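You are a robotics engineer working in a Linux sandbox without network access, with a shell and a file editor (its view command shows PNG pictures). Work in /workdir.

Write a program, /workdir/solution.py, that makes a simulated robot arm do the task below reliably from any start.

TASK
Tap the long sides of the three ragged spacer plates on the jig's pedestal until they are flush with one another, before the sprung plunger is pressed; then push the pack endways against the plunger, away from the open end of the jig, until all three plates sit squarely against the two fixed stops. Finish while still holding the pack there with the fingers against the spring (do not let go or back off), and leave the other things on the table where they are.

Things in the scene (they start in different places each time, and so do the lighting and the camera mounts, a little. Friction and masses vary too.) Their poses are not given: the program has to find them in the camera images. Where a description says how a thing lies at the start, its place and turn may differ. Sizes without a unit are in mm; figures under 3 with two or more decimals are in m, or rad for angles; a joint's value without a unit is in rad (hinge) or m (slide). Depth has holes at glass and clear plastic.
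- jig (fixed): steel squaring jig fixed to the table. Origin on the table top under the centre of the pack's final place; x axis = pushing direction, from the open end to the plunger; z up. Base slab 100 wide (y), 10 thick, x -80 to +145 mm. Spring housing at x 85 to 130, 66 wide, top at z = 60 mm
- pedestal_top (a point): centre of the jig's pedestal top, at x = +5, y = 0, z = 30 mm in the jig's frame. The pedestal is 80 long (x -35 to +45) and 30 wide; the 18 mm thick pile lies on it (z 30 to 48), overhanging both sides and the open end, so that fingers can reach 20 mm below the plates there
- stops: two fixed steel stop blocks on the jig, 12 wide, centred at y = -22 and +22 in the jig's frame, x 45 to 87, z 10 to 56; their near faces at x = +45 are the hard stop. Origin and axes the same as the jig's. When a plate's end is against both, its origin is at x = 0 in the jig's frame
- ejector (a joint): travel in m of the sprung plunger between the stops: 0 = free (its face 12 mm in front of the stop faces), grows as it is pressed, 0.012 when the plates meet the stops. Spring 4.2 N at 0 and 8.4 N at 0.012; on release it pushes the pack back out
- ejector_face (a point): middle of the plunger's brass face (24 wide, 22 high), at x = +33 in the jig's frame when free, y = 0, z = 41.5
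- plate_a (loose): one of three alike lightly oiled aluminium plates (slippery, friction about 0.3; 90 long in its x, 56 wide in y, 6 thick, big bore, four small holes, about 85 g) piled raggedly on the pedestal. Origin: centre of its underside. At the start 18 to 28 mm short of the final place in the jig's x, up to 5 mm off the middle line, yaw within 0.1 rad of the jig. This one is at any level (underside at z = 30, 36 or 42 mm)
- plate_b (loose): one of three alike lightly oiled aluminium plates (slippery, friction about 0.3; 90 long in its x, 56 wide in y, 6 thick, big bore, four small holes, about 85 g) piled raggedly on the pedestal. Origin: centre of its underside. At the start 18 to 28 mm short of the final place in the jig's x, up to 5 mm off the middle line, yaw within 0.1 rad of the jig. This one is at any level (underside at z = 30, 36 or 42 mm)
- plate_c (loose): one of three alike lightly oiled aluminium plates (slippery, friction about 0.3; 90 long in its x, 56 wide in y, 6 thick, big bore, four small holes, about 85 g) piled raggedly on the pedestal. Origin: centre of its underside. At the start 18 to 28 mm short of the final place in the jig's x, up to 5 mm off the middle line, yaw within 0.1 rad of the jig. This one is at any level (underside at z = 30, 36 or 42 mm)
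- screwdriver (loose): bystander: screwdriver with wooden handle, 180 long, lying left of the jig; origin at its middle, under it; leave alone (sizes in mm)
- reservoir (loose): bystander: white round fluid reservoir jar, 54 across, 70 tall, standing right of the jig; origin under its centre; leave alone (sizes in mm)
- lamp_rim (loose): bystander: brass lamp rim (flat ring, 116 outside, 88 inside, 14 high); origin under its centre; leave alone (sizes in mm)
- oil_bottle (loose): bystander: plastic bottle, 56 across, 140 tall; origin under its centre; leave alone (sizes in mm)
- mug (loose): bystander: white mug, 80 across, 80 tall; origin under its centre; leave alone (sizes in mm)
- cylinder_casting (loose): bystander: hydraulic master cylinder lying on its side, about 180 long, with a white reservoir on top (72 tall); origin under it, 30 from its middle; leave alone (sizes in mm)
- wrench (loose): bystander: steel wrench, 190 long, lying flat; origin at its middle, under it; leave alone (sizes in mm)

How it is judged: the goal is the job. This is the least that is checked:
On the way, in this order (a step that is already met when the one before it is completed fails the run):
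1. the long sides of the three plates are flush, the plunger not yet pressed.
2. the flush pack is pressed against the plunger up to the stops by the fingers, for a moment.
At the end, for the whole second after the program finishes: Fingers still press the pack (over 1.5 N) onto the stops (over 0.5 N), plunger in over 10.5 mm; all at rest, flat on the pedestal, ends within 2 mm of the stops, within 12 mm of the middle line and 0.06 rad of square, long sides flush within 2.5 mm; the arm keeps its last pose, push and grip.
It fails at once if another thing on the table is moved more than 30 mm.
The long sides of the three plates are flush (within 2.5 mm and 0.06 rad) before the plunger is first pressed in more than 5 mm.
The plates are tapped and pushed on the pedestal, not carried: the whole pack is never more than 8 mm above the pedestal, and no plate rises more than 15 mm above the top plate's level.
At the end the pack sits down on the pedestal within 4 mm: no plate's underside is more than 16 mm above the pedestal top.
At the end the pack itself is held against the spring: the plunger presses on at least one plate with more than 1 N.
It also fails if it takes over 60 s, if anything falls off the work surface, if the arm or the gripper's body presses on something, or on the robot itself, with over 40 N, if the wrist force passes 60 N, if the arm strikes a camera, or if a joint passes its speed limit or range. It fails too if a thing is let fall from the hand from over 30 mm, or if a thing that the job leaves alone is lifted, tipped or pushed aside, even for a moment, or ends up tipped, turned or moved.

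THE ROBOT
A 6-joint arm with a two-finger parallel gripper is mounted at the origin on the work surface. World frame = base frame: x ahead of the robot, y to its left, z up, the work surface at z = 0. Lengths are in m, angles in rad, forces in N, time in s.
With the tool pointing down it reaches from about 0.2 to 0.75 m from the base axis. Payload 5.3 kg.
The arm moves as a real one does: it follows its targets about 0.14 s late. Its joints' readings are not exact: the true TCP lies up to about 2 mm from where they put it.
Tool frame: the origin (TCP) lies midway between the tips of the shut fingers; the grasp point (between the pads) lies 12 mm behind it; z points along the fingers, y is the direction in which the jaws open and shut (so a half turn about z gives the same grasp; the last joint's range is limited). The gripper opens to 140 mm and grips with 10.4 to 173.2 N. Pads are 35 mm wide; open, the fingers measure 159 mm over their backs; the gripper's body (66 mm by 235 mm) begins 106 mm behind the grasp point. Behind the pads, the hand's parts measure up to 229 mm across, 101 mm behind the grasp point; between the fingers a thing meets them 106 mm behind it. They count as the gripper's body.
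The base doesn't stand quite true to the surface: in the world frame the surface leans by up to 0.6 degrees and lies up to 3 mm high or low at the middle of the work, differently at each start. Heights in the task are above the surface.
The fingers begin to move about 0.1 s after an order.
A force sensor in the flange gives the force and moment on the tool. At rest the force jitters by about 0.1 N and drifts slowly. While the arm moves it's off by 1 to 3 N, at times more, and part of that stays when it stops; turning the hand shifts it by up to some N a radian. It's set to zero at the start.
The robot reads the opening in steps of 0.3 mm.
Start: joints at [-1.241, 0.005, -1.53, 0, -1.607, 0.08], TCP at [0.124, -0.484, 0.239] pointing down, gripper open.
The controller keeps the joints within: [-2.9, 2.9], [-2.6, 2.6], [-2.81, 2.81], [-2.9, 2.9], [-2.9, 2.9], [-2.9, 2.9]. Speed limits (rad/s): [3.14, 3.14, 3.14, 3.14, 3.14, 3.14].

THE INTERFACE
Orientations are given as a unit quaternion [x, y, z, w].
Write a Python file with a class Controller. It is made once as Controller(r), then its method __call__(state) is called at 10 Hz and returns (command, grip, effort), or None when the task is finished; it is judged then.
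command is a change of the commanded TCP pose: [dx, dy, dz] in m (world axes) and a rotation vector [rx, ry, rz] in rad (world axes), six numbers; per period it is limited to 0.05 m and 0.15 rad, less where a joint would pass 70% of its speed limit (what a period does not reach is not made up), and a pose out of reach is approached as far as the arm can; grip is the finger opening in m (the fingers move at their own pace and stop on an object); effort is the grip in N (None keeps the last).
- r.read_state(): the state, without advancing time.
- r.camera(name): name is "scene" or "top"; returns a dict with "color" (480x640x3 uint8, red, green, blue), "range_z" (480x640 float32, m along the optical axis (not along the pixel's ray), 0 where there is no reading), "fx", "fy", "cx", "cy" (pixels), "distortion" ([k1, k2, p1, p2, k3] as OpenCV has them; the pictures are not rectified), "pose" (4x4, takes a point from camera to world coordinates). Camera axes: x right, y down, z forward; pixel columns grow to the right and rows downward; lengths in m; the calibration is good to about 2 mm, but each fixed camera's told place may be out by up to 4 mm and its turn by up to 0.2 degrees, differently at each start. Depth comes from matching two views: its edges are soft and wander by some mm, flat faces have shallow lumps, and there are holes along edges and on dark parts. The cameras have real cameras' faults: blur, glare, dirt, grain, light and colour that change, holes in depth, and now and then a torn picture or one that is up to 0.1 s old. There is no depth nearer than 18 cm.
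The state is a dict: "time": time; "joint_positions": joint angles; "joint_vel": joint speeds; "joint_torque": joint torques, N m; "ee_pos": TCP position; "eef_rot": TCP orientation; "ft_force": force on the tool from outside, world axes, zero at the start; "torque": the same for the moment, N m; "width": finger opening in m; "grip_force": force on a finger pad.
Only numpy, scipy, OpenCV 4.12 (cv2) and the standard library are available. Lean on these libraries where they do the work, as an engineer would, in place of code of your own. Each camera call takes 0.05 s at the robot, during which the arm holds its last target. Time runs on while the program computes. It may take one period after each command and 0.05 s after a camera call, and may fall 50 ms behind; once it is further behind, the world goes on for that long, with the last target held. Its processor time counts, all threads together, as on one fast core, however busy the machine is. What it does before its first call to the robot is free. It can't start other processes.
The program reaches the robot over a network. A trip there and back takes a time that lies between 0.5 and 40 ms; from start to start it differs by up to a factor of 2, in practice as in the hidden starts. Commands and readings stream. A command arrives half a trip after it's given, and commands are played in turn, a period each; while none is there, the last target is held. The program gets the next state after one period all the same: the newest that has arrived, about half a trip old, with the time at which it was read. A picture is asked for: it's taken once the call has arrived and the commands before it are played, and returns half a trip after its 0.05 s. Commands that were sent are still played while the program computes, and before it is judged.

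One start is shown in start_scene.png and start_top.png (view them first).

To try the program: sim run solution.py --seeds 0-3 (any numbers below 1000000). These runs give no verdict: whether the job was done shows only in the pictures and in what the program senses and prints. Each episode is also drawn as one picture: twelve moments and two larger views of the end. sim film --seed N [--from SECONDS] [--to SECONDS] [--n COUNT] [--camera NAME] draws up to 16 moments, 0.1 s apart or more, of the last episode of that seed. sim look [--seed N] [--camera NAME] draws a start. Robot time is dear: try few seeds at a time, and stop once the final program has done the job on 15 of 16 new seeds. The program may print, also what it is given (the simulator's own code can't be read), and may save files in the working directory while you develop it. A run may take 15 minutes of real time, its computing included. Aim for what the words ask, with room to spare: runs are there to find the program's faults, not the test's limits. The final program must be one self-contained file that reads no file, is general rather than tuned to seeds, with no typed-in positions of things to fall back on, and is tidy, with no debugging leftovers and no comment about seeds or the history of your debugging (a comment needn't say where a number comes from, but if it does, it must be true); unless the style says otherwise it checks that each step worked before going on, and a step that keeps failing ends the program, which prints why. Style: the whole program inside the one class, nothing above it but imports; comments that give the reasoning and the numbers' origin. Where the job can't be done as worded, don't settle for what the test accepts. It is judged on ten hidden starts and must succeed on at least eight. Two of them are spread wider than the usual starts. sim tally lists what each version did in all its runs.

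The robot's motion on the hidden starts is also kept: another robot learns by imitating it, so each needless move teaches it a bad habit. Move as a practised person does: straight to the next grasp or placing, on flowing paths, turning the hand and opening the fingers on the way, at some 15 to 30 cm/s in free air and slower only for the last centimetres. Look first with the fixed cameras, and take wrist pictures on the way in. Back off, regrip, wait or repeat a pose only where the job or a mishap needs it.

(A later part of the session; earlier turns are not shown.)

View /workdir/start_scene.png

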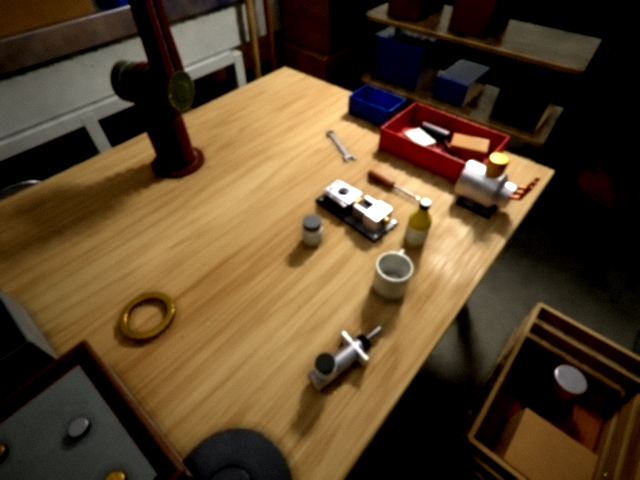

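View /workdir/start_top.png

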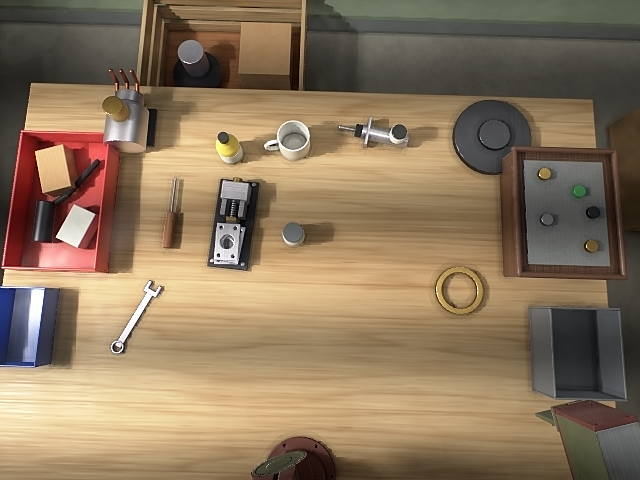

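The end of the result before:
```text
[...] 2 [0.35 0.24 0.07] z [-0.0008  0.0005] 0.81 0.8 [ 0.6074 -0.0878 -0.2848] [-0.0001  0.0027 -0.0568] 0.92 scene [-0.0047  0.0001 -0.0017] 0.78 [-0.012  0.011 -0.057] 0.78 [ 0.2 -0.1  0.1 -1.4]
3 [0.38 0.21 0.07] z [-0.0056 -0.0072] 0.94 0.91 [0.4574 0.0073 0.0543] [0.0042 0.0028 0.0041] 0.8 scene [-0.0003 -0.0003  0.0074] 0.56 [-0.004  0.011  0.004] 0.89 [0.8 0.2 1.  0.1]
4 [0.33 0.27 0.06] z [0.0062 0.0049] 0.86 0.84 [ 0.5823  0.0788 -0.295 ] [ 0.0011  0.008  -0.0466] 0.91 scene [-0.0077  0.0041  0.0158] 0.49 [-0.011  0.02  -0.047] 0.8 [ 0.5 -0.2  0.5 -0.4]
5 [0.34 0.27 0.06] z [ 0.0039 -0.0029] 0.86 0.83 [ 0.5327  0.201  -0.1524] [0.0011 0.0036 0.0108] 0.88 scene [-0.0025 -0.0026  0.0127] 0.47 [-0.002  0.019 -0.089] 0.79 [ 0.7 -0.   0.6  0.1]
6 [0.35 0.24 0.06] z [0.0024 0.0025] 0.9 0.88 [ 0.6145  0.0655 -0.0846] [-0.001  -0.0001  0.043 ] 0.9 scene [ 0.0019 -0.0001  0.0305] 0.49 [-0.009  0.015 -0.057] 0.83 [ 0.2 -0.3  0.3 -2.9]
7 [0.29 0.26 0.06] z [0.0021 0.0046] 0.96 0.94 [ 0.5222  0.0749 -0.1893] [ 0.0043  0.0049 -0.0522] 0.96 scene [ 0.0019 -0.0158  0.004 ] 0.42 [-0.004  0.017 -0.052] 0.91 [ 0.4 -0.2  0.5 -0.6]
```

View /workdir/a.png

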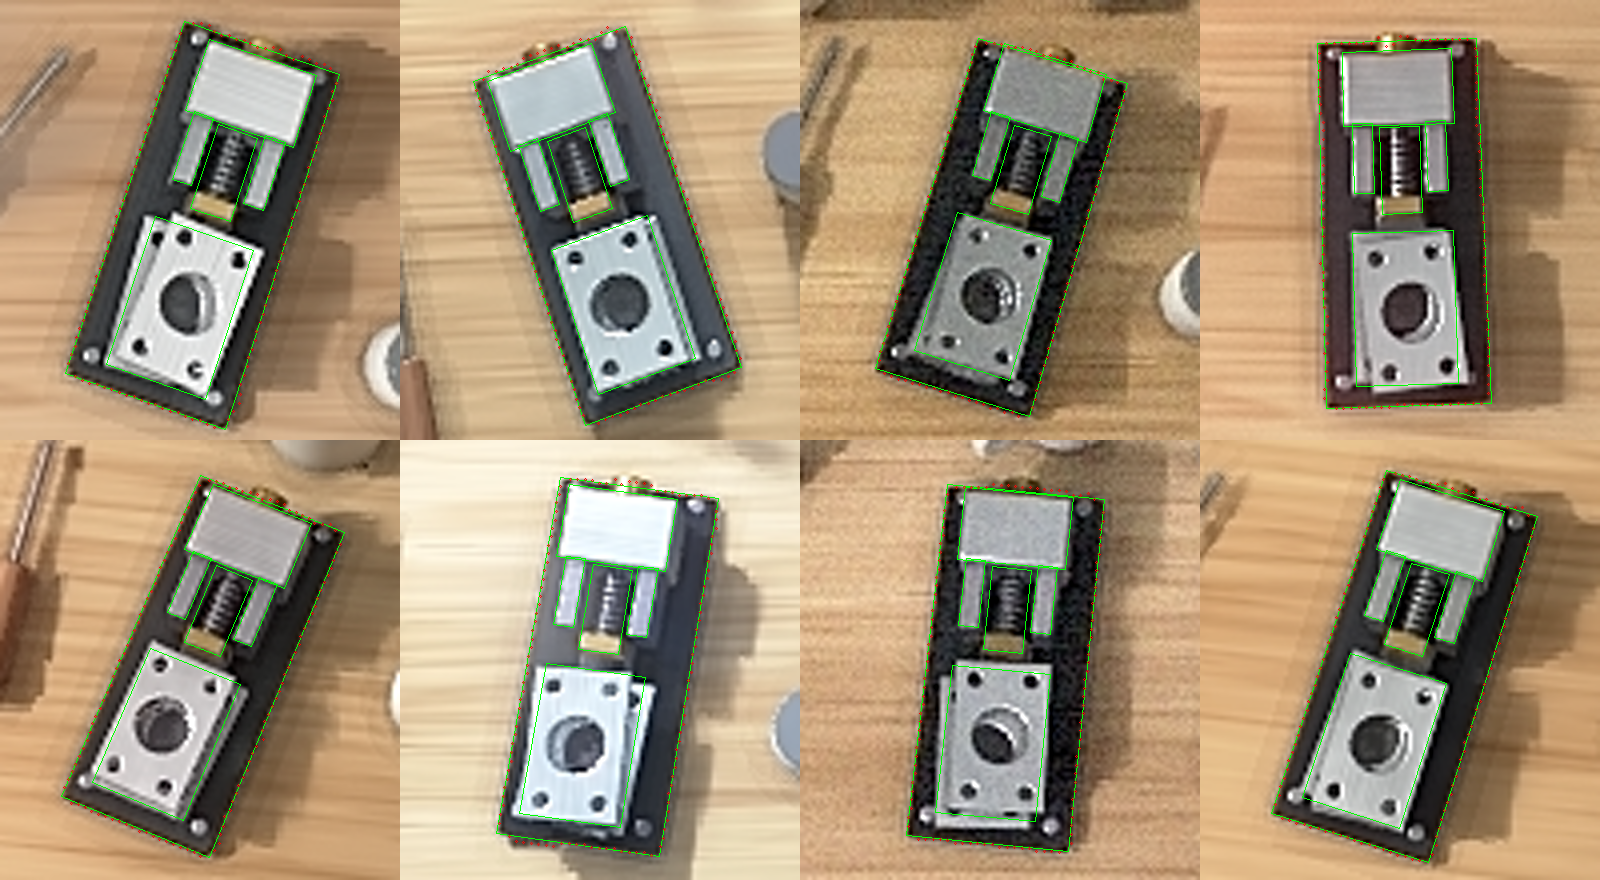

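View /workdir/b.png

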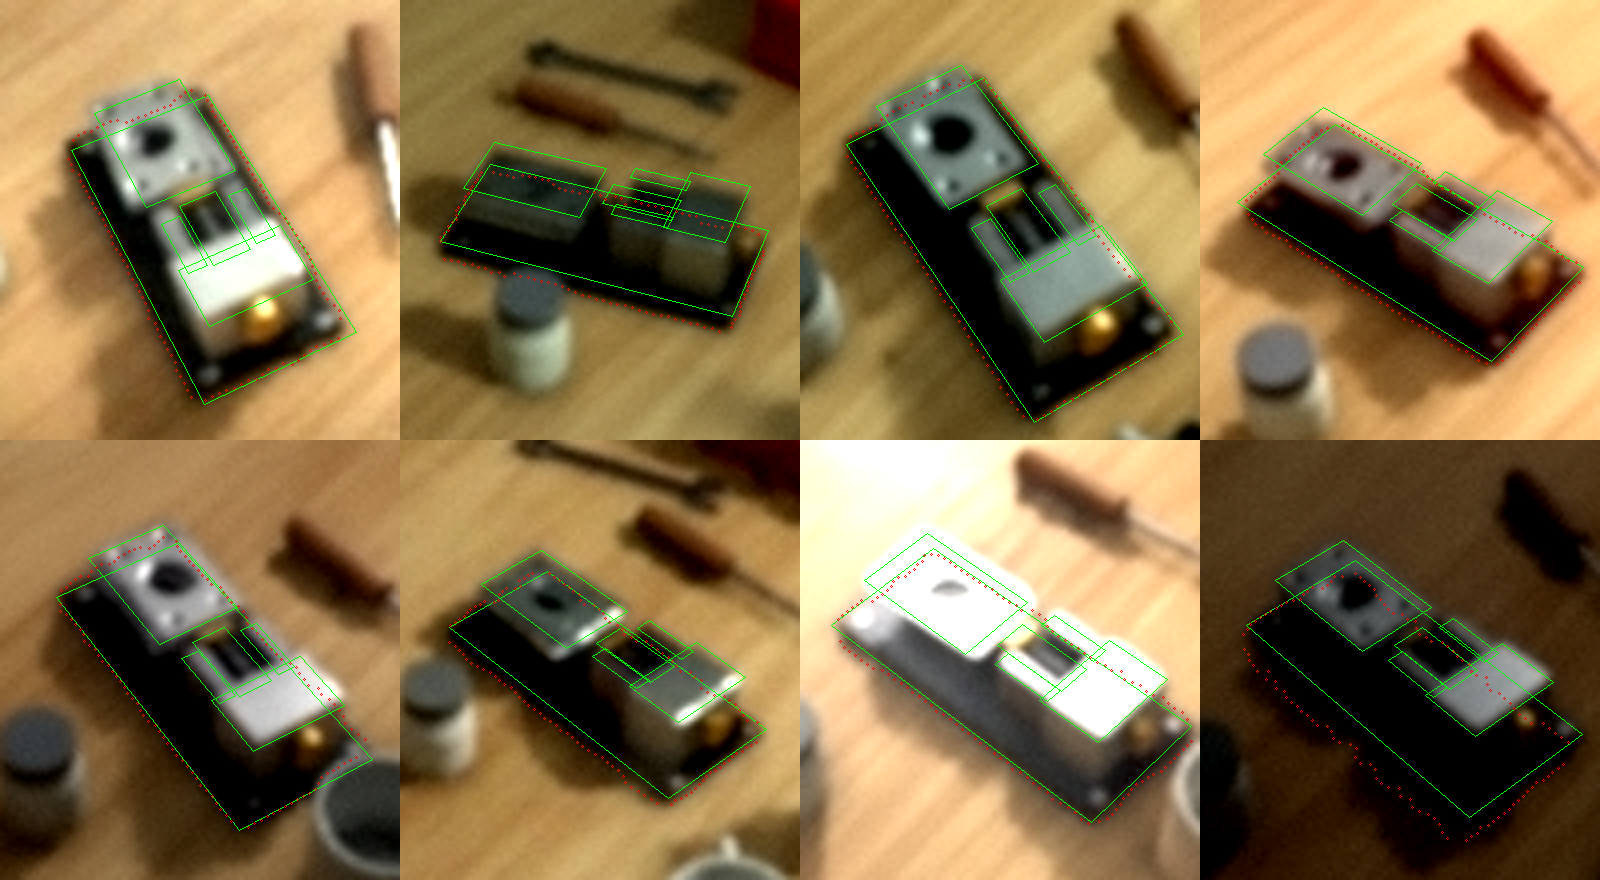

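```bash
cd /workdir; cat > solution.py <<'E'
import cv2
import numpy as np
from scipy.ndimage import map_coordinates
from scipy.optimize import least_squares
from scipy.spatial.transform import Rotation


class Controller:
    """Squares three plates between the jaws, then pushes them onto the stops.

    The hand comes down astride the pile, on the jig's middle line, and closes
    lightly, which brings the long sides flush. The plates' ends are still up
    to 10 mm apart then, and a gripped pack would keep them so. The fingers
    therefore slide off the open end, narrow to a fork and push on the ends of
    all three plates, until the wrist feels the stops behind the spring.

    The job is one generator that yields a command per period. Units are m,
    rad, N and s; places are in the jig's frame unless they are called world.
    """

    class Failure(Exception):
        """A step did not work; the message says why."""

    PERIOD = 0.1

    # The jig from above, as (x from, x to, y from, y to, top), after the task's
    # description. Later boxes cover earlier ones.
    SLAB = (-0.080, 0.145, -0.050, 0.050, 0.010)
    BOXES = (SLAB,
             (-0.068, 0.022, -0.030, 0.030, 0.048),   # pile at its mean start
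             (0.033, 0.085, -0.012, 0.012, 0.052),    # plunger
             (0.045, 0.087, 0.016, 0.028, 0.056),     # left stop
             (0.045, 0.087, -0.028, -0.016, 0.056),   # right stop
             (0.085, 0.130, -0.033, 0.033, 0.060))    # spring housing
    PLATE_LENGTH = 0.090
    PLATE_WIDTH = 0.056
    PILE_X = -0.023          # the plates start 18 to 28 mm short of x = 0
    PLUNGER_TRAVEL = 0.012
    PAD_WIDTH = 0.035

    # The height map covers the arm's reach ahead of the base; a cell is about
    # two pixels of the top camera.
    CELL = 0.005
    MAP_X = np.arange(0.10, 0.95, CELL)
    MAP_Y = np.arange(-0.55, 0.55, CELL)

    # A place seen by the camera can be out by about 10 mm: 4 mm of mounting,
    # 0.2 degrees over 1.2 m, and the arm's own 2 mm.
    SLACK = 0.010
    TIP_Z = 0.020            # midway between the slab's top and the lowest plate
    TRAVEL_Z = 0.125         # well over the 70 mm jar beside the jig
    # A plate's corner lies up to 28 + 5 + 4.5 mm off the middle line; add SLACK.
    OPEN_ASTRIDE = 0.100
    OPEN_CLEAR = 0.070       # 7 mm a side off the squared pack
    OPEN_FORK = 0.028        # both 10 mm thick fingers bear on the 56 mm end
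    TAP_EFFORT = 12.0
    # Where the TCP is when the pads' edges hold the pack on the stops.
    SEATED_X = -(PLATE_LENGTH + PAD_WIDTH) / 2

    def __init__(self, r):
        self.robot = r
        self.state = r.read_state()
        # Commands are changes, so the commanded world pose is kept here.
        self.position = np.array(self.state["ee_pos"], float)
        self.rotation = Rotation.from_quat(self.state["eef_rot"])
        self.opening = self.state["width"]
        self.effort = self.TAP_EFFORT
        self.jig = None      # world x, y and yaw
        self.table_z = 0.0   # world height of the table under the jig
        self.job = self.run()

    def __call__(self, state):
        self.state = state
        try:
            return next(self.job, None)
        except self.Failure as why:
            print(f"Stopped: {why}")
            return None

    # ------------------------------------------------------------ the job

    def run(self):
        self.find_jig()
        yield from self.straddle_pile()
        yield from self.square_sides()
        yield from self.get_behind_pack()
        yield from self.push_home()

    def straddle_pile(self):
        x, y, yaw = self.jig
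        bearing = np.arctan2(y, x)
        yaw = bearing + (yaw - bearing + np.pi / 2) % np.pi - np.pi / 2
        down = Rotation.from_euler("xz", [np.pi, yaw])
        above = np.array([self.PILE_X, 0, self.TRAVEL_Z])
        yield from self.move([above, [self.PILE_X, 0, self.TIP_Z]], 0.30, down, self.OPEN_ASTRIDE)
        yield from self.hold(2)

    def square_sides(self):
        for w in np.arange(0.094, 0.045, -0.006):
            self.opening = w
            yield self.command()
        yield from self.hold(8)

    def get_behind_pack(self):
        self.opening = self.OPEN_CLEAR
        yield from self.hold(5)
        yield from self.move([[self.SEATED_X - 0.028 - self.SLACK - 0.002, 0, self.TIP_Z]], 0.2)
        self.opening = self.OPEN_FORK
        yield from self.hold(8)

    def push_home(self):
        ahead = self.to_world([1, 0, 0]) - self.to_world([0, 0, 0])
        zero = self.state["ft_force"]
        while (zero - self.state["ft_force"]) @ ahead < 15 and self.to_jig(self.position)[0] < self.SEATED_X + 0.015:
            f = (zero - self.state["ft_force"]) @ ahead
            yield self.command(self.position + ahead * (0.002 if f < 3.5 else 0.0005))
        yield from self.hold(10)

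    # ------------------------------------------------------------- motion

    def command(self, position=None, rotation=None):
        """One period's command towards a world pose; by default, stay."""
        position = self.position if position is None else position
        rotation = self.rotation if rotation is None else rotation
        change = np.r_[position - self.position, (rotation * self.rotation.inv()).as_rotvec()]
        self.position, self.rotation = position, rotation
        return change, self.opening, self.effort

    def hold(self, periods):
        for _ in range(periods):
            yield self.command()

    def move(self, places, speed, rotation=None, opening=None):
        corners = np.vstack([self.position, self.to_world(places)])
        path = [corners[:1]]
        u = np.linspace(0, 1, 20)[:, None]
        for before, corner, after in zip(corners, corners[1:], corners[2:]):
            a, b = (0.055 * (p - corner) / np.linalg.norm(p - corner) for p in (before, after))
            path.append(corner + (1 - u) ** 2 * a + u ** 2 * b)
        path = np.vstack(path + [corners[-1:]])
        along = np.r_[0, np.cumsum(np.linalg.norm(np.diff(path, axis=0), axis=1))]
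        s = np.linspace(0, along[-1], 400)
        mid = (s[1:] + s[:-1]) / 2
        v = np.minimum(speed, np.sqrt(2 * np.minimum(0.7 * mid, 0.25 * (s[-1] - mid))))
        t = np.r_[0, np.cumsum(np.diff(s) / v)]
        first, width = self.rotation, self.opening
        turn = np.zeros(3) if rotation is None else (rotation * first.inv()).as_rotvec()
        for d in np.interp(np.linspace(0, t[-1], int(t[-1] / self.PERIOD) + 2)[1:], t, s):
            share = np.sin(min(d / (0.85 * s[-1]), 1) * np.pi / 2)
            if opening is not None:
                self.opening = width + share * (opening - width)
            yield self.command(np.array([np.interp(d, along, axis) for axis in path.T]),
                               Rotation.from_rotvec(share * turn) * first)

    def to_world(self, places, jig=None):
        x, y, yaw = self.jig if jig is None else jig
        return Rotation.from_euler("z", yaw).apply(places) + [x, y, self.table_z]

    def to_jig(self, world):
        x, y, yaw = self.jig
        return Rotation.from_euler("z", -yaw).apply(world - np.array([x, y, self.table_z]))

    # ------------------------------------------------------------- vision

    def find_jig(self):
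        """Depth tells the jig from the other things; colour places it exactly."""
        for _ in range(4):
            # The median of three pictures drops a torn one and calms the grain.
            shots = [self.robot.camera("top") for _ in range(3)]
            points = self.cloud(shots)
            plane = self.table_plane(points)
            rough, misfit = self.match_shape(self.height_map(points, plane))
            # Each camera's height is out by some mm, independently: average them.
            plane = (plane + self.table_plane(self.cloud([self.robot.camera("scene")]))) / 2
            self.table_z = plane @ [rough[0], rough[1], 1]
            self.jig, support = self.fit_outline(shots, rough)
            if misfit < 0.012 and support > 0.55:
                return
        raise self.Failure(f"the jig was not found (best shape is {misfit * 1000:.0f} mm off, "
                           f"{support:.0%} of its outline seen)")

    @staticmethod
    def cloud(shots):
        """World points from the mean depth of one camera's pictures."""
        shot = shots[0]
        depths = np.array([s["range_z"] for s in shots])
        count = (depths > 0).sum(axis=0)
        v, u = np.nonzero(count)
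        z = depths.sum(axis=0)[v, u] / count[v, u]
        local = np.c_[(u - shot["cx"]) / shot["fx"] * z, (v - shot["cy"]) / shot["fy"] * z, z]
        return cv2.transform(local[None], shot["pose"][:3])[0]

    def table_plane(self, points):
        """(a, b, c) of the table's z = a x + b y + c, within the arm's reach."""
        points = points[::23]
        x, y, z = points.T
        table = points[(abs(z) < 0.025) & (x > 0.2) & (np.hypot(x, y) < 0.75)]
        basis = np.c_[table[:, :2], np.ones(len(table))]
        return least_squares(lambda k: basis @ k - table[:, 2], np.zeros(3),
                             loss="cauchy", f_scale=0.003).x

    def height_map(self, points, plane):
        """Height over the table per cell; the blur fills small holes in depth."""
        x, y, z = points.T
        height = np.clip(z - plane[0] * x - plane[1] * y - plane[2], 0, 0.1)
        count, total = (
            cv2.GaussianBlur(np.histogram2d(x, y, (self.MAP_X, self.MAP_Y), weights=w)[0], (0, 0), 0.8)
            for w in (None, height))
        return (total / (count + 1e-9)).astype(np.float32)

    def match_shape(self, heights):
        """The pose at which BOXES best fits the height map, and the rms misfit."""
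        half = 28            # cells: 140 mm holds the slab and its rim at any turn
        middle = (self.SLAB[0] + self.SLAB[1]) / 2
        dx, dy = np.mgrid[-half:half + 1, -half:half + 1] * self.CELL
        matches = []
        for yaw in np.arange(-np.pi, np.pi, 0.08):
            c, s = np.cos(yaw), np.sin(yaw)
            x, y = c * dx + s * dy + middle, c * dy - s * dx
            model = np.zeros(x.shape, np.float32)
            for x0, x1, y0, y1, top in self.BOXES:
                model[(x > x0) & (x < x1) & (y > y0) & (y < y1)] = top
            # Only the slab and a 10 mm rim count, so neighbours do not matter.
            mask = cv2.dilate(np.float32(model > 0), np.ones((5, 5)))
            errors = cv2.matchTemplate(heights, cv2.GaussianBlur(model, (0, 0), 1), cv2.TM_SQDIFF, mask=mask)
            error, _, (column, row), _ = cv2.minMaxLoc(errors)
            matches.append((np.sqrt(error / mask.sum()),
                            self.MAP_X[row + half] + self.CELL / 2 - middle * c,
                            self.MAP_Y[column + half] + self.CELL / 2 - middle * s, yaw))
        misfit, *pose = min(matches)
        return np.array(pose), misfit

    def fit_outline(self, shots, pose):
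        """Fits the dark slab's outline on the light table.

        Returns the pose and the share of the outline found within 1.5 mm of it.
        """
        shot = shots[0]
        eye, axes = shot["pose"][:3, 3], shot["pose"][:3, :3]
        grey = np.median([cv2.cvtColor(s["color"], cv2.COLOR_RGB2GRAY) for s in shots], axis=0)
        grey = cv2.GaussianBlur(grey, (0, 0), 0.7)

        def brightness(world):
            x, y, z = np.moveaxis((world - eye) @ axes, -1, 0)
            return map_coordinates(grey, [y / z * shot["fy"] + shot["cy"],
                                          x / z * shot["fx"] + shot["cx"]], order=1)

        x0, x1, y0, y1, top = self.SLAB
        samples = np.array(
            [(x, y, 0, 0, np.sign(y), 0) for y in (y0, y1) for x in np.linspace(x0, x1, 42)[1:-1]]
            + [(x, y, 0, np.sign(x), 0, 0) for x in (x0, x1) for y in np.linspace(y0, y1, 20)[1:-1]])
        outline, outwards = samples[:, :3], samples[:, 3:]
        for reach in (0.014, 0.006, 0.004):
            world = self.to_world(outline, pose)
            normals = Rotation.from_euler("z", pose[2]).apply(outwards)
            # A side facing the camera shows its foot, the others their top edge.
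            world[:, 2] += top * (((eye - world) * normals).sum(axis=1) < 0)
            probes = world + np.arange(-reach, reach, 0.00025)[:, None, None] * normals
            rise = brightness(probes + 0.0015 * normals) - brightness(probes - 0.0015 * normals)
            edges = probes[rise.argmax(axis=0), np.arange(len(world))]
            # The robust loss drops what the housing hides and the shadows' edges.
            fit = least_squares(lambda p: ((self.to_world(outline, p) - edges) * normals).sum(axis=1),
                                pose, loss="cauchy", f_scale=0.001)
            pose = fit.x
        return pose, np.mean(abs(fit.fun) < 0.0015)
E
cat > off.py <<'E'
import pickle,numpy as np,time,glob,itertools,sys
from solution import Controller
class R:
    def __init__(s,d):s.d=d;s.it={k:itertools.cycle(d[k]) for k in('top','scene')}
    def read_state(s):return s.d['st']
    def camera(s,n):return next(s.it[n])
class C(Controller):
    def match_shape(s,h):
        s.a=super().match_shape(h);s.h=h;return s.a
    def fit_outline(s,*a):
        s.b=super().fit_outline(*a);return s.b
for f in sorted(glob.glob('data/*.pkl')):
    c=C(R(pickle.load(open(f,'rb'))));t=time.process_time();c.find_jig();t=time.process_time()-t
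    ar=np.arange; y=c.jig[2]
    np.arange=lambda *a,**k:(y+np.pi+ar(-.3,.3,.04)) if a[0]==-np.pi else ar(*a,**k)
    flip=Controller.match_shape(c,c.h)[1];np.arange=ar
    print(f,round(t,2),c.jig.round(4),round(c.table_z,4),(c.a[0]-c.jig).round(3),'misfit %.4f flip %.4f support %.2f'%(c.a[1],flip,c.b[1]))
E
cat > tail.txt <<'E'

_Base=Controller
class Controller(_Base):
    def __call__(s,st):
        o=super().__call__(st)
        R=Rotation.from_euler('z',-s.jig[2])
        e=(Rotation.from_quat(st['eef_rot'])*s.rotation.inv()).as_rotvec()
        print('%.2f'%st['time'],(s.to_jig(s.position)*1e3).round(1),(s.to_jig(st['ee_pos'])*1e3).round(1),'F',R.apply(st['ft_force']).round(1),'w %.1f %.1f g %.1f'%(s.opening*1e3,st['width']*1e3,st['grip_force']),(R.apply(e)*1e3).round(),'Mz %.3f'%st['torque'][2])
        return o
np.set_printoptions(suppress=True)
E
python3 off.py && cat solution.py tail.txt > dbg.py && sim run dbg.py --seeds 0; ls pics
```

```text
data/s0.pkl 0.59 [ 0.4485 -0.107  -0.3384] 0.002 [ 0.008 -0.005 -0.003] misfit 0.0067 flip 0.0091 support 0.92
data/s1.pkl 0.61 [0.4641 0.2138 0.3135] 0.0038 [ 0.002  0.004 -0.015] misfit 0.0058 flip 0.0082 support 0.90
data/s2.pkl 0.64 [ 0.6072 -0.0877 -0.2847] 0.0001 [ 0.005  0.001 -0.057] misfit 0.0065 flip 0.0078 support 0.90
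data/s3.pkl 0.45 [0.4579 0.0073 0.0533] -0.0062 [ 0.002 -0.002  0.005] misfit 0.0064 flip 0.0087 support 0.83
data/s4.pkl 0.62 [ 0.5815  0.0784 -0.2945] 0.0054 [ 0.005  0.005 -0.047] misfit 0.0068 flip 0.0087 support 0.86
data/s5.pkl 0.54 [ 0.5327  0.2009 -0.1526] 0.0003 [ 0.003  0.002 -0.029] misfit 0.0064 flip 0.0090 support 0.87
data/s6.pkl 0.58 [ 0.6142  0.0652 -0.0847] 0.0025 [ 0.001  0.001 -0.017] misfit 0.0066 flip 0.0086 support 0.89
data/s7.pkl 0.52 [ 0.5217  0.0746 -0.1888] 0.0034 [ 0.004 -0.001  0.007] misfit 0.0065 flip 0.0091 support 0.94
seed 0: ran (13.57 s, 0.14 s of it while the program computed)
  peaks (forces smoothed over 0.04 s; joint_speed as a share of its limit): {'wrist_N': 21.99, 'joint_speed': 0.23}
  printed:
    0.00 [-179.7 -459.2  235. ] [-181.2 -463.6  236. ] F [0. 0. 0.] w 139.8 140.4 g 0.0 [  0.   0. -15.] Mz 0.001
    0.55 [-176.1 -448.7  232.5] [-181.2 -463.6  236. ] F [ 0.  -0.3 -0.1] w 138.4 140.4 g 0.0 [  0.   0. -50.] Mz 0.003
    0.65 [-170.4 -432.1  228.5] [-180.2 -462.6  236.3] F [-0.7 -1.3  1.2] w 136.1 140.1 g 0.0 [ -0.  -0. -99.] Mz -0.019
    0.75 [-162.7 -409.3  223. ] [-178.1 -454.6  234.8] F [-2.2 -2.1  0.6] w 133.0 138.7 g 0.0 [   1.    1. -148.] Mz 0.001
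    0.85 [-153.5 -382.3  216.6] [-173.2 -441.   231.2] F [-0.5 -2.5  0.2] w 129.4 136.6 g 0.0 [   1.    1. -190.] Mz -0.026
    0.95 [-144.2 -355.3  210.1] [-166.4 -421.3  226.7] F [-2.4 -2.7 -0.6] w 125.9 133.9 g 0.0 [   1.    1. -211.] Mz 0.010
    1.05 [-135.  -328.3  203.6] [-157.9 -397.   221.1] F [-2.3 -0.9 -0.3] w 122.5 130.4 g 0.0 [   0.    1. -215.] Mz 0.010
    1.15 [-125.8 -301.2  197.1] [-148.8 -370.6  214.9] F [-2.2 -0.9 -0.3] w 119.3 127.0 g 0.0 [   0.    0. -210.] Mz 0.007
    1.25 [-116.6 -274.2  190.7] [-139.5 -343.7  208.6] F [-3.7 -1.8  0.2] w 116.2 123.5 g 0.0 [   0.    0. -201.] Mz 0.008
    1.35 [-107.3 -247.2  184.2] [-130.2 -316.7  202.2] F [-4.9 -1.2 -1.9] w 113.4 120.1 g 0.0 [   0.    0. -190.] Mz 0.009
    1.45 [ -98.1 -220.1  177.7] [-121.  -289.7  195.7] F [-4.4 -3.3 -0.7] w 110.8 117.0 g 0.0 [   0.    0. -177.] Mz 0.029
    1.55 [ -88.9 -193.1  171.2] [-111.8 -262.8  189.3] F [-5.5 -1.6 -0.3] w 108.4 114.2 g 0.0 [   0.   -0. -163.] Mz 0.033
    1.65 [ -79.7 -166.1  164.8] [-102.5 -235.8  182.8] F [-5.2 -1.4 -0.1] w 106.3 111.4 g 0.0 [   0.   -0. -144.] Mz 0.036
    1.75 [ -70.4 -139.   158.3] [ -93.3 -208.8  176.3] F [-6.6 -2.3 -1.3] w 104.4 109.0 g 0.0 [   0.   -0. -127.] Mz 0.043
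    1.85 [ -61.2 -112.   151.8] [ -84.  -181.8  169.9] F [-5.  -3.7 -0.8] w 102.9 106.6 g 0.0 [   0.   -0. -109.] Mz 0.016
    1.95 [-52.  -84.9 145.3] [ -74.6 -154.8  164.5] F [-5.  -3.  -1.8] w 101.7 104.9 g 0.0 [ -0.  -3. -90.] Mz 0.050
    2.05 [-43.1 -58.9 139.1] [ -64.9 -127.9  159.9] F [-5.  -3.9  0.1] w 100.8 103.2 g 0.0 [ -0.  -8. -70.] Mz 0.052
    2.15 [-35.1 -35.5 132. ] [ -55.5 -100.8  154. ] F [-7.5 -3.7 -0.1] w 100.3 102.1 g 0.0 [  0.  -9. -49.] Mz 0.044
    2.25 [-28.8 -17.  119.3] [-47.7 -74.4 146.6] F [-6.2 -4.4  1.1] w 100.0 101.1 g 0.0 [  1.  -7. -29.] Mz 0.053
    2.35 [-25.   -5.7 102. ] [-41.7 -50.  137.4] F [-6.6 -4.3 -1.1] w 100.0 100.4 g 0.0 [  0.  -3. -13.] Mz 0.049
    2.45 [-23.3  -1.   84.1] [-34.6 -29.2 127.4] F [-7.8 -2.8 -0.6] w 100.0 100.0 g 0.0 [ 1. -3. -3.] Mz 0.060
    2.55 [-23.   -0.   67.9] [-26.2 -13.6 115.8] F [-5.5 -3.3  0.9] w 100.0 100.0 g 0.0 [ 2. -9.  2.] Mz 0.031
    2.65 [-23.   -0.   53.9] [-22.7  -4.8  99.5] F [-6.  -3.7 -0.5] w 100.0 100.0 g 0.0 [  2. -10.   4.] Mz 0.060
    2.75 [-23.   -0.   42.4] [-21.5  -1.1  82.7] F [-6.6 -3.7 -1.1] w 100.0 100.0 g 0.0 [ 2. -9.  4.] Mz 0.047
    2.85 [-23.   -0.   33.3] [-21.2   0.   67.6] F [-6.3 -5.6 -0.5] w 100.0 100.0 g 0.0 [ 2. -9.  4.] Mz 0.051
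    2.95 [-23.   -0.   26.5] [-21.1   0.3  54.1] F [-6.3 -4.3  0.4] w 100.0 100.0 g 0.0 [ 2. -8.  2.] Mz 0.037
    3.05 [-23.   -0.   22.2] [-21.6   0.1  42.2] F [-5.7 -4.9 -0.7] w 100.0 100.0 g 0.0 [ 1. -6.  1.] Mz 0.027
    3.15 [-23.  -0.  20.] [-22.2   0.   32.8] F [-6.6 -5.1 -1.5] w 100.0 100.0 g 0.0 [ 1. -4.  1.] Mz 0.052
    3.25 [-23.  -0.  20.] [-22.6  -0.1  26.3] F [-6.5 -5.  -0.1] w 100.0 100.0 g 0.0 [ 1. -2.  0.] Mz 0.058
    3.35 [-23.  -0.  20.] [-22.8  -0.1  22.4] F [-7.  -5.4 -0.5] w 100.0 100.0 g 0.0 [ 0. -1.  0.] Mz 0.057
    3.45 [-23.  -0.  20.] [-22.9  -0.1  20.9] F [-7.5 -5.1 -0.2] w 94.0 100.0 g 0.0 [ 0. -1.  0.] Mz 0.050
    3.55 [-23.  -0.  20.] [-22.8  -0.1  20.6] F [-7.7 -4.7 -0. ] w 88.0 100.0 g 0.0 [ 0. -1. -0.] Mz 0.056
    3.65 [-23.  -0.  20.] [-22.8  -0.1  20.6] F [-7.8 -4.7 -0.1] w 82.0 95.6 g 0.0 [ 0. -1. -0.] Mz 0.069
    3.75 [-23.  -0.  20.] [-22.8  -0.1  20.5] F [-7.7 -4.7 -0.4] w 76.0 89.7 g 0.0 [ 0. -1. -0.] Mz 0.063
    3.85 [-23.  -0.  20.] [-22.9  -0.1  20.5] F [-7.7 -4.9 -0.2] w 70.0 83.5 g 0.0 [ 0. -1. -0.] Mz 0.050
    3.95 [-23.  -0.  20.] [-22.9  -0.1  20.5] F [-7.7 -4.8 -0.2] w 64.0 77.6 g 0.0 [ 0. -1. -0.] Mz 0.057
    4.05 [-23.  -0.  20.] [-22.9  -0.1  20.5] F [-7.8 -4.8 -0.3] w 58.0 71.8 g 0.1 [ 0. -1. -0.] Mz 0.069
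    4.15 [-23.  -0.  20.] [-22.9  -0.1  20.5] F [-7.8 -4.6  0.1] w 52.0 65.5 g 0.2 [ 0. -1. -0.] Mz 0.055
    4.25 [-23.  -0.  20.] [-22.9  -0.1  20.5] F [-7.2 -3.6  0.1] w 46.0 59.7 g 0.6 [ 0. -1. -0.] Mz 0.065
    4.35 [-23.  -0.  20.] [-22.9  -0.1  20.5] F [-7.7 -4.8  0.1] w 46.0 56.6 g 11.8 [ 0. -1. -0.] Mz 0.060
    4.45 [-23.  -0.  20.] [-22.9  -0.1  20.5] F [-7.8 -4.7  0. ] w 46.0 56.6 g 11.8 [ 0. -1. -0.] Mz 0.052
    4.55 [-23.  -0.  20.] [-22.9  -0.1  20.5] F [-7.7 -4.6  0.1] w 46.0 56.6 g 11.8 [ 0. -1. -0.] Mz 0.065
    4.65 [-23.  -0.  20.] [-22.9  -0.1  20.5] F [-7.7 -4.6 -0. ] w 46.0 56.6 g 11.8 [ 0. -1. -0.] Mz 0.061
    4.75 [-23.  -0.  20.] [-22.9  -0.1  20.5] F [-7.7 -4.9  0.2] w 46.0 56.6 g 11.8 [ 0. -1. -0.] Mz 0.061
    4.85 [-23.  -0.  20.] [-22.9  -0.1  20.5] F [-7.7 -4.9 -0.1] w 46.0 56.6 g 11.8 [ 0. -1. -0.] Mz 0.051
    4.95 [-23.  -0.  20.] [-22.9  -0.1  20.5] F [-7.7 -4.6 -0. ] w 46.0 56.6 g 11.8 [ 0. -1. -0.] Mz 0.047
    5.05 [-23.  -0.  20.] [-22.9  -0.1  20.5] F [-7.9 -4.8  0.1] w 46.0 56.6 g 11.8 [ 0. -1. -0.] Mz 0.044
    5.15 [-23.  -0.  20.] [-22.9  -0.1  20.5] F [-7.9 -4.8 -0. ] w 70.0 56.6 g 11.8 [ 0. -1. -0.] Mz 0.055
    5.25 [-23.  -0.  20.] [-22.9  -0.1  20.5] F [-7.9 -5.1 -0. ] w 70.0 56.6 g 11.8 [ 0. -1. -0.] Mz 0.061
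    5.35 [-23.  -0.  20.] [-22.9  -0.1  20.5] F [-7.5 -4.5 -0.2] w 70.0 65.9 g 0.0 [ 0. -1. -0.] Mz 0.055
    5.45 [-23.  -0.  20.] [-22.9  -0.1  20.5] F [-7.5 -4.8 -0.4] w 70.0 69.3 g 0.0 [ 0. -1. -0.] Mz 0.051
    5.55 [-23.  -0.  20.] [-22.9  -0.1  20.5] F [-7.4 -4.9 -0.3] w 70.0 70.0 g 0.0 [ 0. -1. -0.] Mz 0.057
    5.65 [-26.4  -0.   20. ] [-22.9  -0.1  20.5] F [-7.7 -4.8 -0.4] w 70.0 70.0 g 0.0 [ 0. -1. -0.] Mz 0.063
    5.75 [-35.5   0.   20. ] [-23.   -0.1  20.4] F [-6.8 -4.7  0.8] w 70.0 70.0 g 0.0 [ 0. -1. -0.] Mz 0.047
    5.85 [-49.9  -0.   20. ] [-26.2  -0.1  18.3] F [-5.9 -4.4 -1.2] w 70.0 70.0 g 0.0 [-1.  4. -0.] Mz 0.048
    5.95 [-63.6  -0.   20. ] [-32.9  -0.2  17.2] F [-4.5 -4.7 -0.6] w 70.0 70.0 g 0.0 [-1.  5. -0.] Mz 0.039
    6.05 [-75.2  -0.   20. ] [-42.9   0.1  17.9] F [-6.6 -4.8 -0.2] w 70.0 70.0 g 0.0 [-0.  2. -0.] Mz 0.056
    6.15 [-84.8   0.   20. ] [-54.3   0.5  18.4] F [-6.9 -4.2  0.3] w 70.0 70.0 g 0.0 [ 1. -3. -0.] Mz 0.030
    6.25 [-92.3  -0.   20. ] [-65.8   0.7  18.6] F [-7.7 -5.  -0.3] w 70.0 70.0 g 0.0 [ 1. -5.  0.] Mz 0.037
    6.35 [-97.8  -0.   20. ] [-76.9   0.6  18.8] F [-6.9 -4.8  0.2] w 70.0 70.0 g 0.0 [ 1. -4.  0.] Mz 0.045
    6.45 [-101.2   -0.    20. ] [-86.5   0.4  19.3] F [-7.5 -4.4 -0.5] w 70.0 70.0 g 0.0 [ 1. -3.  0.] Mz 0.045
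    6.55 [-102.5   -0.    20. ] [-93.5   0.2  19.8] F [-7.8 -5.5 -0.6] w 70.0 70.0 g 0.0 [ 1. -2. -0.] Mz 0.047
    6.65 [-102.5   -0.    20. ] [-98.2   0.1  20.2] F [-6.9 -4.3 -0.5] w 28.0 70.0 g 0.0 [ 0. -2.  0.] Mz 0.050
    6.75 [-102.5   -0.    20. ] [-100.7   -0.4   20.5] F [-7.2 -4.4 -0.3] w 28.0 70.0 g 0.0 [-1. -2.  0.] Mz 0.051
    6.85 [-102.5   -0.    20. ] [-101.7   -0.5   20.5] F [-7.1 -4.5 -0.8] w 28.0 58.0 g 0.0 [-1. -2.  0.] Mz 0.064
    6.95 [-102.5   -0.    20. ] [-102.    -0.5   20.5] F [-7.4 -4.4 -0.4] w 28.0 33.8 g 0.0 [-1. -2.  0.] Mz 0.048
    7.05 [-102.5   -0.    20. ] [-102.1   -0.5   20.5] F [-7.2 -4.7 -0.6] w 28.0 28.6 g 0.0 [-1. -1.  0.] Mz 0.051
    7.15 [-102.5   -0.    20. ] [-102.2   -0.5   20.5] F [-7.5 -4.5 -0.7] w 28.0 27.9 g 0.0 [-1. -1.  0.] Mz 0.037
    7.25 [-102.5   -0.    20. ] [-102.2   -0.6   20.5] F [-7.3 -4.4 -0.9] w 28.0 27.9 g 0.0 [-1. -1.  0.] Mz 0.069
    7.35 [-102.5   -0.    20. ] [-102.3   -0.6   20.5] F [-7.1 -4.1 -0.6] w 28.0 27.9 g 0.0 [-1. -1.  0.] Mz 0.058
    7.45 [-100.5   -0.    20. ] [-102.3   -0.6   20.5] F [-7.  -4.5 -0.7] w 28.0 27.9 g 0.0 [-1. -1.  0.] Mz 0.065
    7.55 [-98.5  -0.   20. ] [-102.3   -0.6   20.5] F [-7.1 -4.4 -0.6] w 28.0 27.9 g 0.0 [-1. -1.  0.] Mz 0.065
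    7.65 [-96.5  -0.   20. ] [-102.3   -0.6   20.5] F [-7.  -4.4 -0.6] w 28.0 27.9 g 0.0 [-1. -1.  0.] Mz 0.084
    7.75 [-94.5  -0.   20. ] [-102.6   -0.6   19.8] F [-7.5 -4.4 -1.5] w 28.0 27.9 g 0.0 [-1.  1.  0.] Mz 0.064
    7.85 [-92.5  -0.   20. ] [-100.9   -0.2   20. ] F [-6.5 -4.4 -0.2] w 28.0 27.9 g 0.0 [-2.  2.  1.] Mz 0.063
    7.95 [-90.5  -0.   20. ] [-98.6   0.1  20.3] F [-7.1 -4.5 -0.4] w 28.0 27.9 g 0.0 [-2.  3.  3.] Mz 0.057
    8.05 [-88.5  -0.   20. ] [-96.5  -0.1  20.4] F [-6.8 -4.  -0.5] w 28.0 27.9 g 0.0 [-2.  4.  3.] Mz 0.052
    8.15 [-86.5  -0.   20. ] [-93.4  -0.2  20.4] F [-7.2 -4.9 -0.3] w 28.0 27.9 g 0.0 [-2.  2.  2.] Mz 0.058
    8.25 [-84.5  -0.   20. ] [-90.6  -0.4  20.4] F [-7.2 -5.6  0.2] w 28.0 27.9 g 0.0 [-1.  1.  1.] Mz 0.057
    8.35 [-82.5  -0.   20. ] [-88.3  -0.5  20.4] F [-7.8 -5.6  0.6] w 28.0 27.9 g 0.2 [-1.  1.  1.] Mz 0.063
    8.45 [-80.5  -0.   20. ] [-85.9  -0.6  20.4] F [-8.  -4.6  0.1] w 28.0 27.9 g 0.2 [-1.  0.  0.] Mz 0.061
    8.55 [-78.5  -0.   20. ] [-83.8  -0.7  20.4] F [-7.7 -4.4 -0.7] w 28.0 27.9 g 0.2 [-1. -0.  0.] Mz 0.054
    8.65 [-76.5  -0.   20. ] [-81.6  -0.7  20.4] F [-7.5 -5.5 -0.8] w 28.0 27.9 g 0.2 [-1. -1.  0.] Mz 0.048
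    8.75 [-74.5  -0.   20. ] [-79.7  -0.7  20.4] F [-8.4 -4.6 -0.3] w 28.0 27.9 g 1.0 [-1. -0.  0.] Mz 0.023
    8.85 [-74.  -0.  20.] [-78.2  -0.8  20.3] F [-12.2  -4.7   0.7] w 28.0 27.9 g 2.1 [-1.  1.  0.] Mz 0.019
    8.95 [-73.5  -0.   20. ] [-76.8  -0.9  20.2] F [-13.3  -5.3   2.3] w 28.0 27.9 g 2.8 [-1.  2.  0.] Mz 0.093
    9.05 [-73.  -0.  20.] [-75.9  -0.9  20.2] F [-13.7  -5.6   2.7] w 28.0 27.9 g 3.1 [-2.  2.  0.] Mz 0.101
    9.15 [-72.5  -0.   20. ] [-75.3  -0.9  20.2] F [-13.7  -5.1   3. ] w 28.0 27.9 g 3.2 [-2.  3.  1.] Mz 0.101
    9.25 [-72.  -0.  20.] [-74.9  -0.9  20.2] F [-14.   -5.    3.5] w 28.0 27.9 g 3.3 [-2.  3.  1.] Mz 0.116
    9.35 [-71.5  -0.   20. ] [-74.5  -0.9  20.2] F [-13.6  -4.6   3.4] w 28.0 27.9 g 3.4 [-2.  3.  1.] Mz 0.115
    9.45 [-71.  -0.  20.] [-73.6  -0.8  20.2] F [-14.3  -5.3   2.9] w 28.0 27.9 g 3.5 [-2.  2.  0.] Mz 0.086
    9.55 [-70.5  -0.   20. ] [-73.2  -0.9  20.2] F [-14.4  -5.2   3.3] w 28.0 27.9 g 3.6 [-2.  2.  1.] Mz 0.098
    9.65 [-70.  -0.  20.] [-72.7  -0.9  20.2] F [-14.5  -5.7   3.7] w 28.0 27.9 g 3.7 [-2.  2.  1.] Mz 0.087
    9.75 [-69.5  -0.   20. ] [-72.3  -0.9  20.2] F [-14.6  -5.9   3.5] w 28.0 27.9 g 3.8 [-2.  3.  1.] Mz 0.101
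    9.85 [-69.  -0.  20.] [-71.8  -0.9  20.1] F [-14.4  -5.2   4.3] w 28.0 27.9 g 3.9 [-2.  3.  1.] Mz 0.100
    9.95 [-68.5  -0.   20. ] [-71.4  -0.9  20.1] F [-14.8  -5.5   4.7] w 28.0 27.9 g 4.0 [-2.  3.  1.] Mz 0.084
    10.05 [-68.  -0.  20.] [-70.9  -0.9  20.1] F [-15.5  -5.3   4.1] w 28.0 27.9 g 4.0 [-2.  3.  1.] Mz 0.116
    10.15 [-67.5  -0.   20. ] [-70.5  -0.9  20.1] F [-15.2  -4.6   4.6] w 28.0 27.9 g 4.1 [-2.  3.  1.] Mz 0.124
    10.25 [-67.  -0.  20.] [-70.   -0.9  20.1] F [-15.6  -5.    4.7] w 28.0 27.9 g 4.2 [-2.  3.  1.] Mz 0.126
    10.35 [-66.5  -0.   20. ] [-69.6  -0.9  20.1] F [-15.4  -5.2   4.5] w 28.0 27.9 g 4.3 [-2.  3.  1.] Mz 0.135
    10.45 [-66.  -0.  20.] [-69.2  -0.9  20.1] F [-15.9  -4.4   4.5] w 28.0 27.9 g 4.4 [-2.  3.  1.] Mz 0.127
    10.55 [-65.5  -0.   20. ] [-68.7  -0.9  20.1] F [-16.1  -4.3   4.8] w 28.0 27.9 g 4.5 [-2.  3.  1.] Mz 0.135
    10.65 [-65.  -0.  20.] [-68.3  -0.9  20.1] F [-15.8  -4.4   4.9] w 28.0 27.9 g 4.5 [-2.  4.  1.] Mz 0.121
    10.75 [-64.5  -0.   20. ] [-67.8  -0.9  20.1] F [-16.6  -4.4   5.3] w 28.0 27.9 g 4.7 [-2.  4.  1.] Mz 0.140
    10.85 [-64.  -0.  20.] [-67.4  -0.9  20.1] F [-16.8  -4.3   5.5] w 28.0 27.9 g 4.7 [-2.  4.  1.] Mz 0.135
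    10.95 [-63.5  -0.   20. ] [-66.9  -0.9  20. ] F [-16.7  -4.1   4.9] w 28.0 27.9 g 4.8 [-2.  4.  1.] Mz 0.152
    11.05 [-63.  -0.  20.] [-66.5  -1.   20. ] F [-16.7  -4.    5. ] w 28.0 27.9 g 4.9 [-2.  4.  1.] Mz 0.141
    11.15 [-62.5  -0.   20. ] [-66.1  -1.   20. ] F [-19.2  -4.4   5.3] w 28.0 27.9 g 6.0 [-2.  4.  1.] Mz 0.166
    11.25 [-62.5  -0.   20. ] [-66.1  -1.   19.7] F [-22.4  -4.3   6.8] w 28.0 27.9 g 7.5 [-2.  5.  1.] Mz 0.209
    11.35 [-62.5  -0.   20. ] [-66.   -1.1  19.5] F [-25.7  -4.2   8.1] w 28.0 27.9 g 9.0 [-2.  6.  1.] Mz 0.256
    11.45 [-62.5  -0.   20. ] [-66.   -1.1  19.3] F [-26.8  -4.    9.3] w 28.0 27.9 g 9.5 [-2.  6.  1.] Mz 0.240
    11.55 [-62.5  -0.   20. ] [-66.   -1.1  19.3] F [-26.9  -4.    9.5] w 28.0 27.9 g 9.7 [-2.  6.  1.] Mz 0.243
    11.65 [-62.5  -0.   20. ] [-66.   -1.1  19.3] F [-27.1  -4.1   9.6] w 28.0 27.9 g 9.7 [-2.  6.  1.] Mz 0.230
    11.75 [-62.5  -0.   20. ] [-66.   -1.1  19.3] F [-26.9  -4.3   9.6] w 28.0 27.9 g 9.7 [-2.  6.  1.] Mz 0.230
    11.85 [-62.5  -0.   20. ] [-66.   -1.1  19.3] F [-27.   -4.3   9.6] w 28.0 27.9 g 9.7 [-2.  6.  1.] Mz 0.234
    11.95 [-62.5  -0.   20. ] [-66.   -1.1  19.3] F [-26.9  -4.2   9.3] w 28.0 27.9 g 9.7 [-2.  6.  1.] Mz 0.249
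    12.05 [-62.5  -0.   20. ] [-66.   -1.1  19.3] F [-27.1  -4.3   9.5] w 28.0 27.9 g 9.7 [-2.  6.  1.] Mz 0.253
    12.15 [-62.5  -0.   20. ] [-66.   -1.1  19.3] F [-26.9  -4.2   9.5] w 28.0 27.9 g 9.7 [-2.  6.  1.] Mz 0.237
    12.25 [-62.5  -0.   20. ] [-66.   -1.1  19.3] F [-26.9  -4.1   9.5] w 28.0 27.9 g 9.7 [-2.  6.  1.] Mz 0.231
seed 0 drawn, picture: /workdir/pics/film_9_0.png
1 run
film_9_0.png
```

View /workdir/pics/film_9_0.png

```bash
cd /workdir; sim film --seed 0 --from 12 --to 13 --n 1 --camera x; sim film --seed 0 --from 4.5 --to 12.5 --n 4; python3 -c "
import cv2,glob
for f in glob.glob('pics/*'):print(f,cv2.imread(f).shape)"
```

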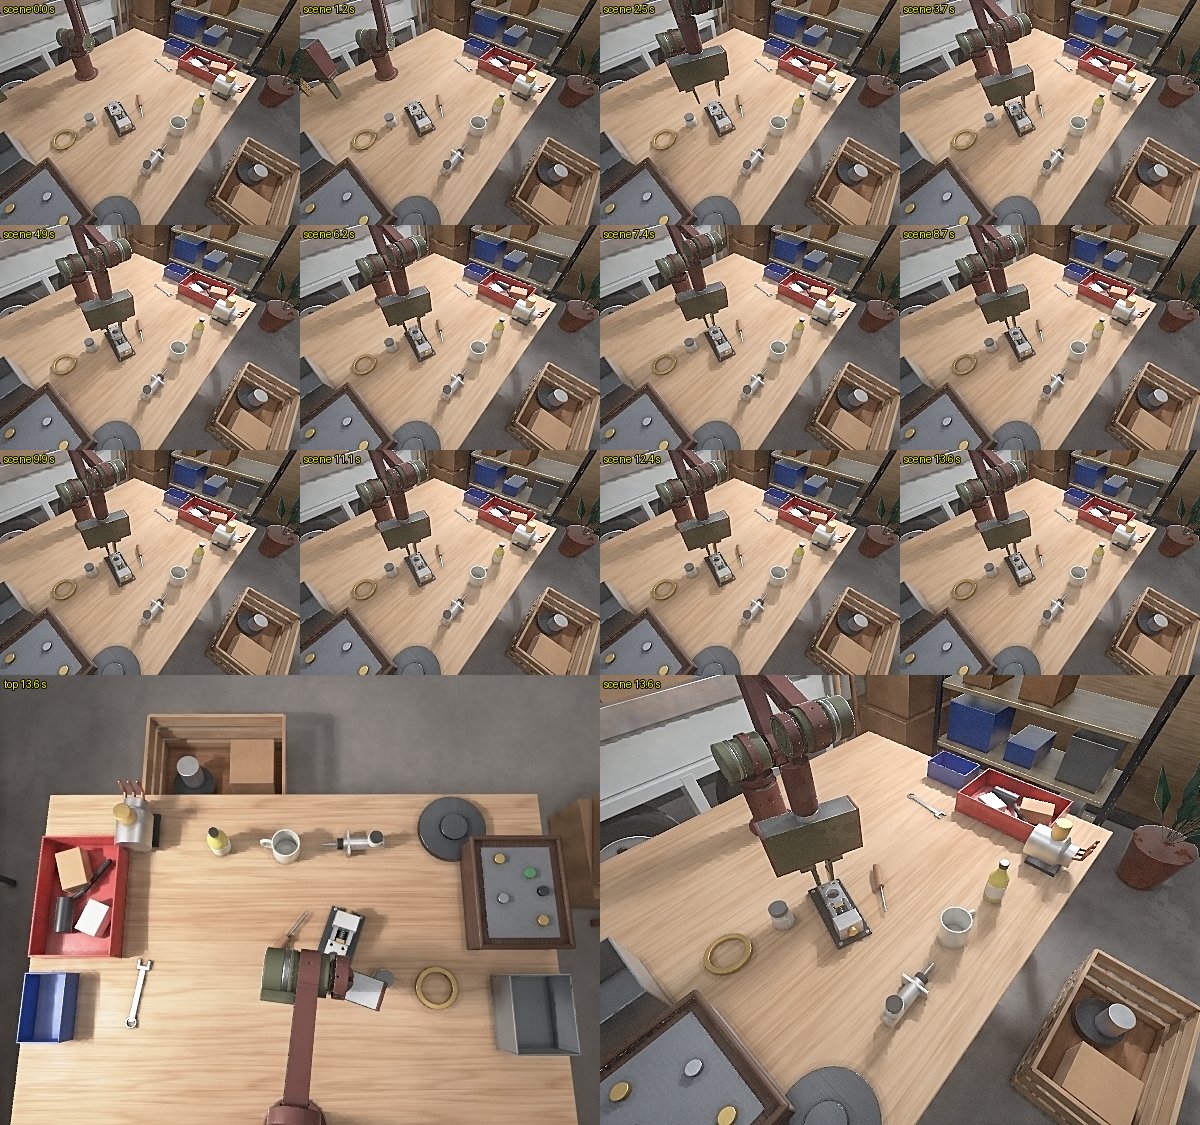

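```text
picture: /workdir/pics/part_0_0.png
pics/part_0_0.png (900, 1200, 3)
pics/film_9_0.png (1125, 1200, 3)
refused: cameras: scene, top
```

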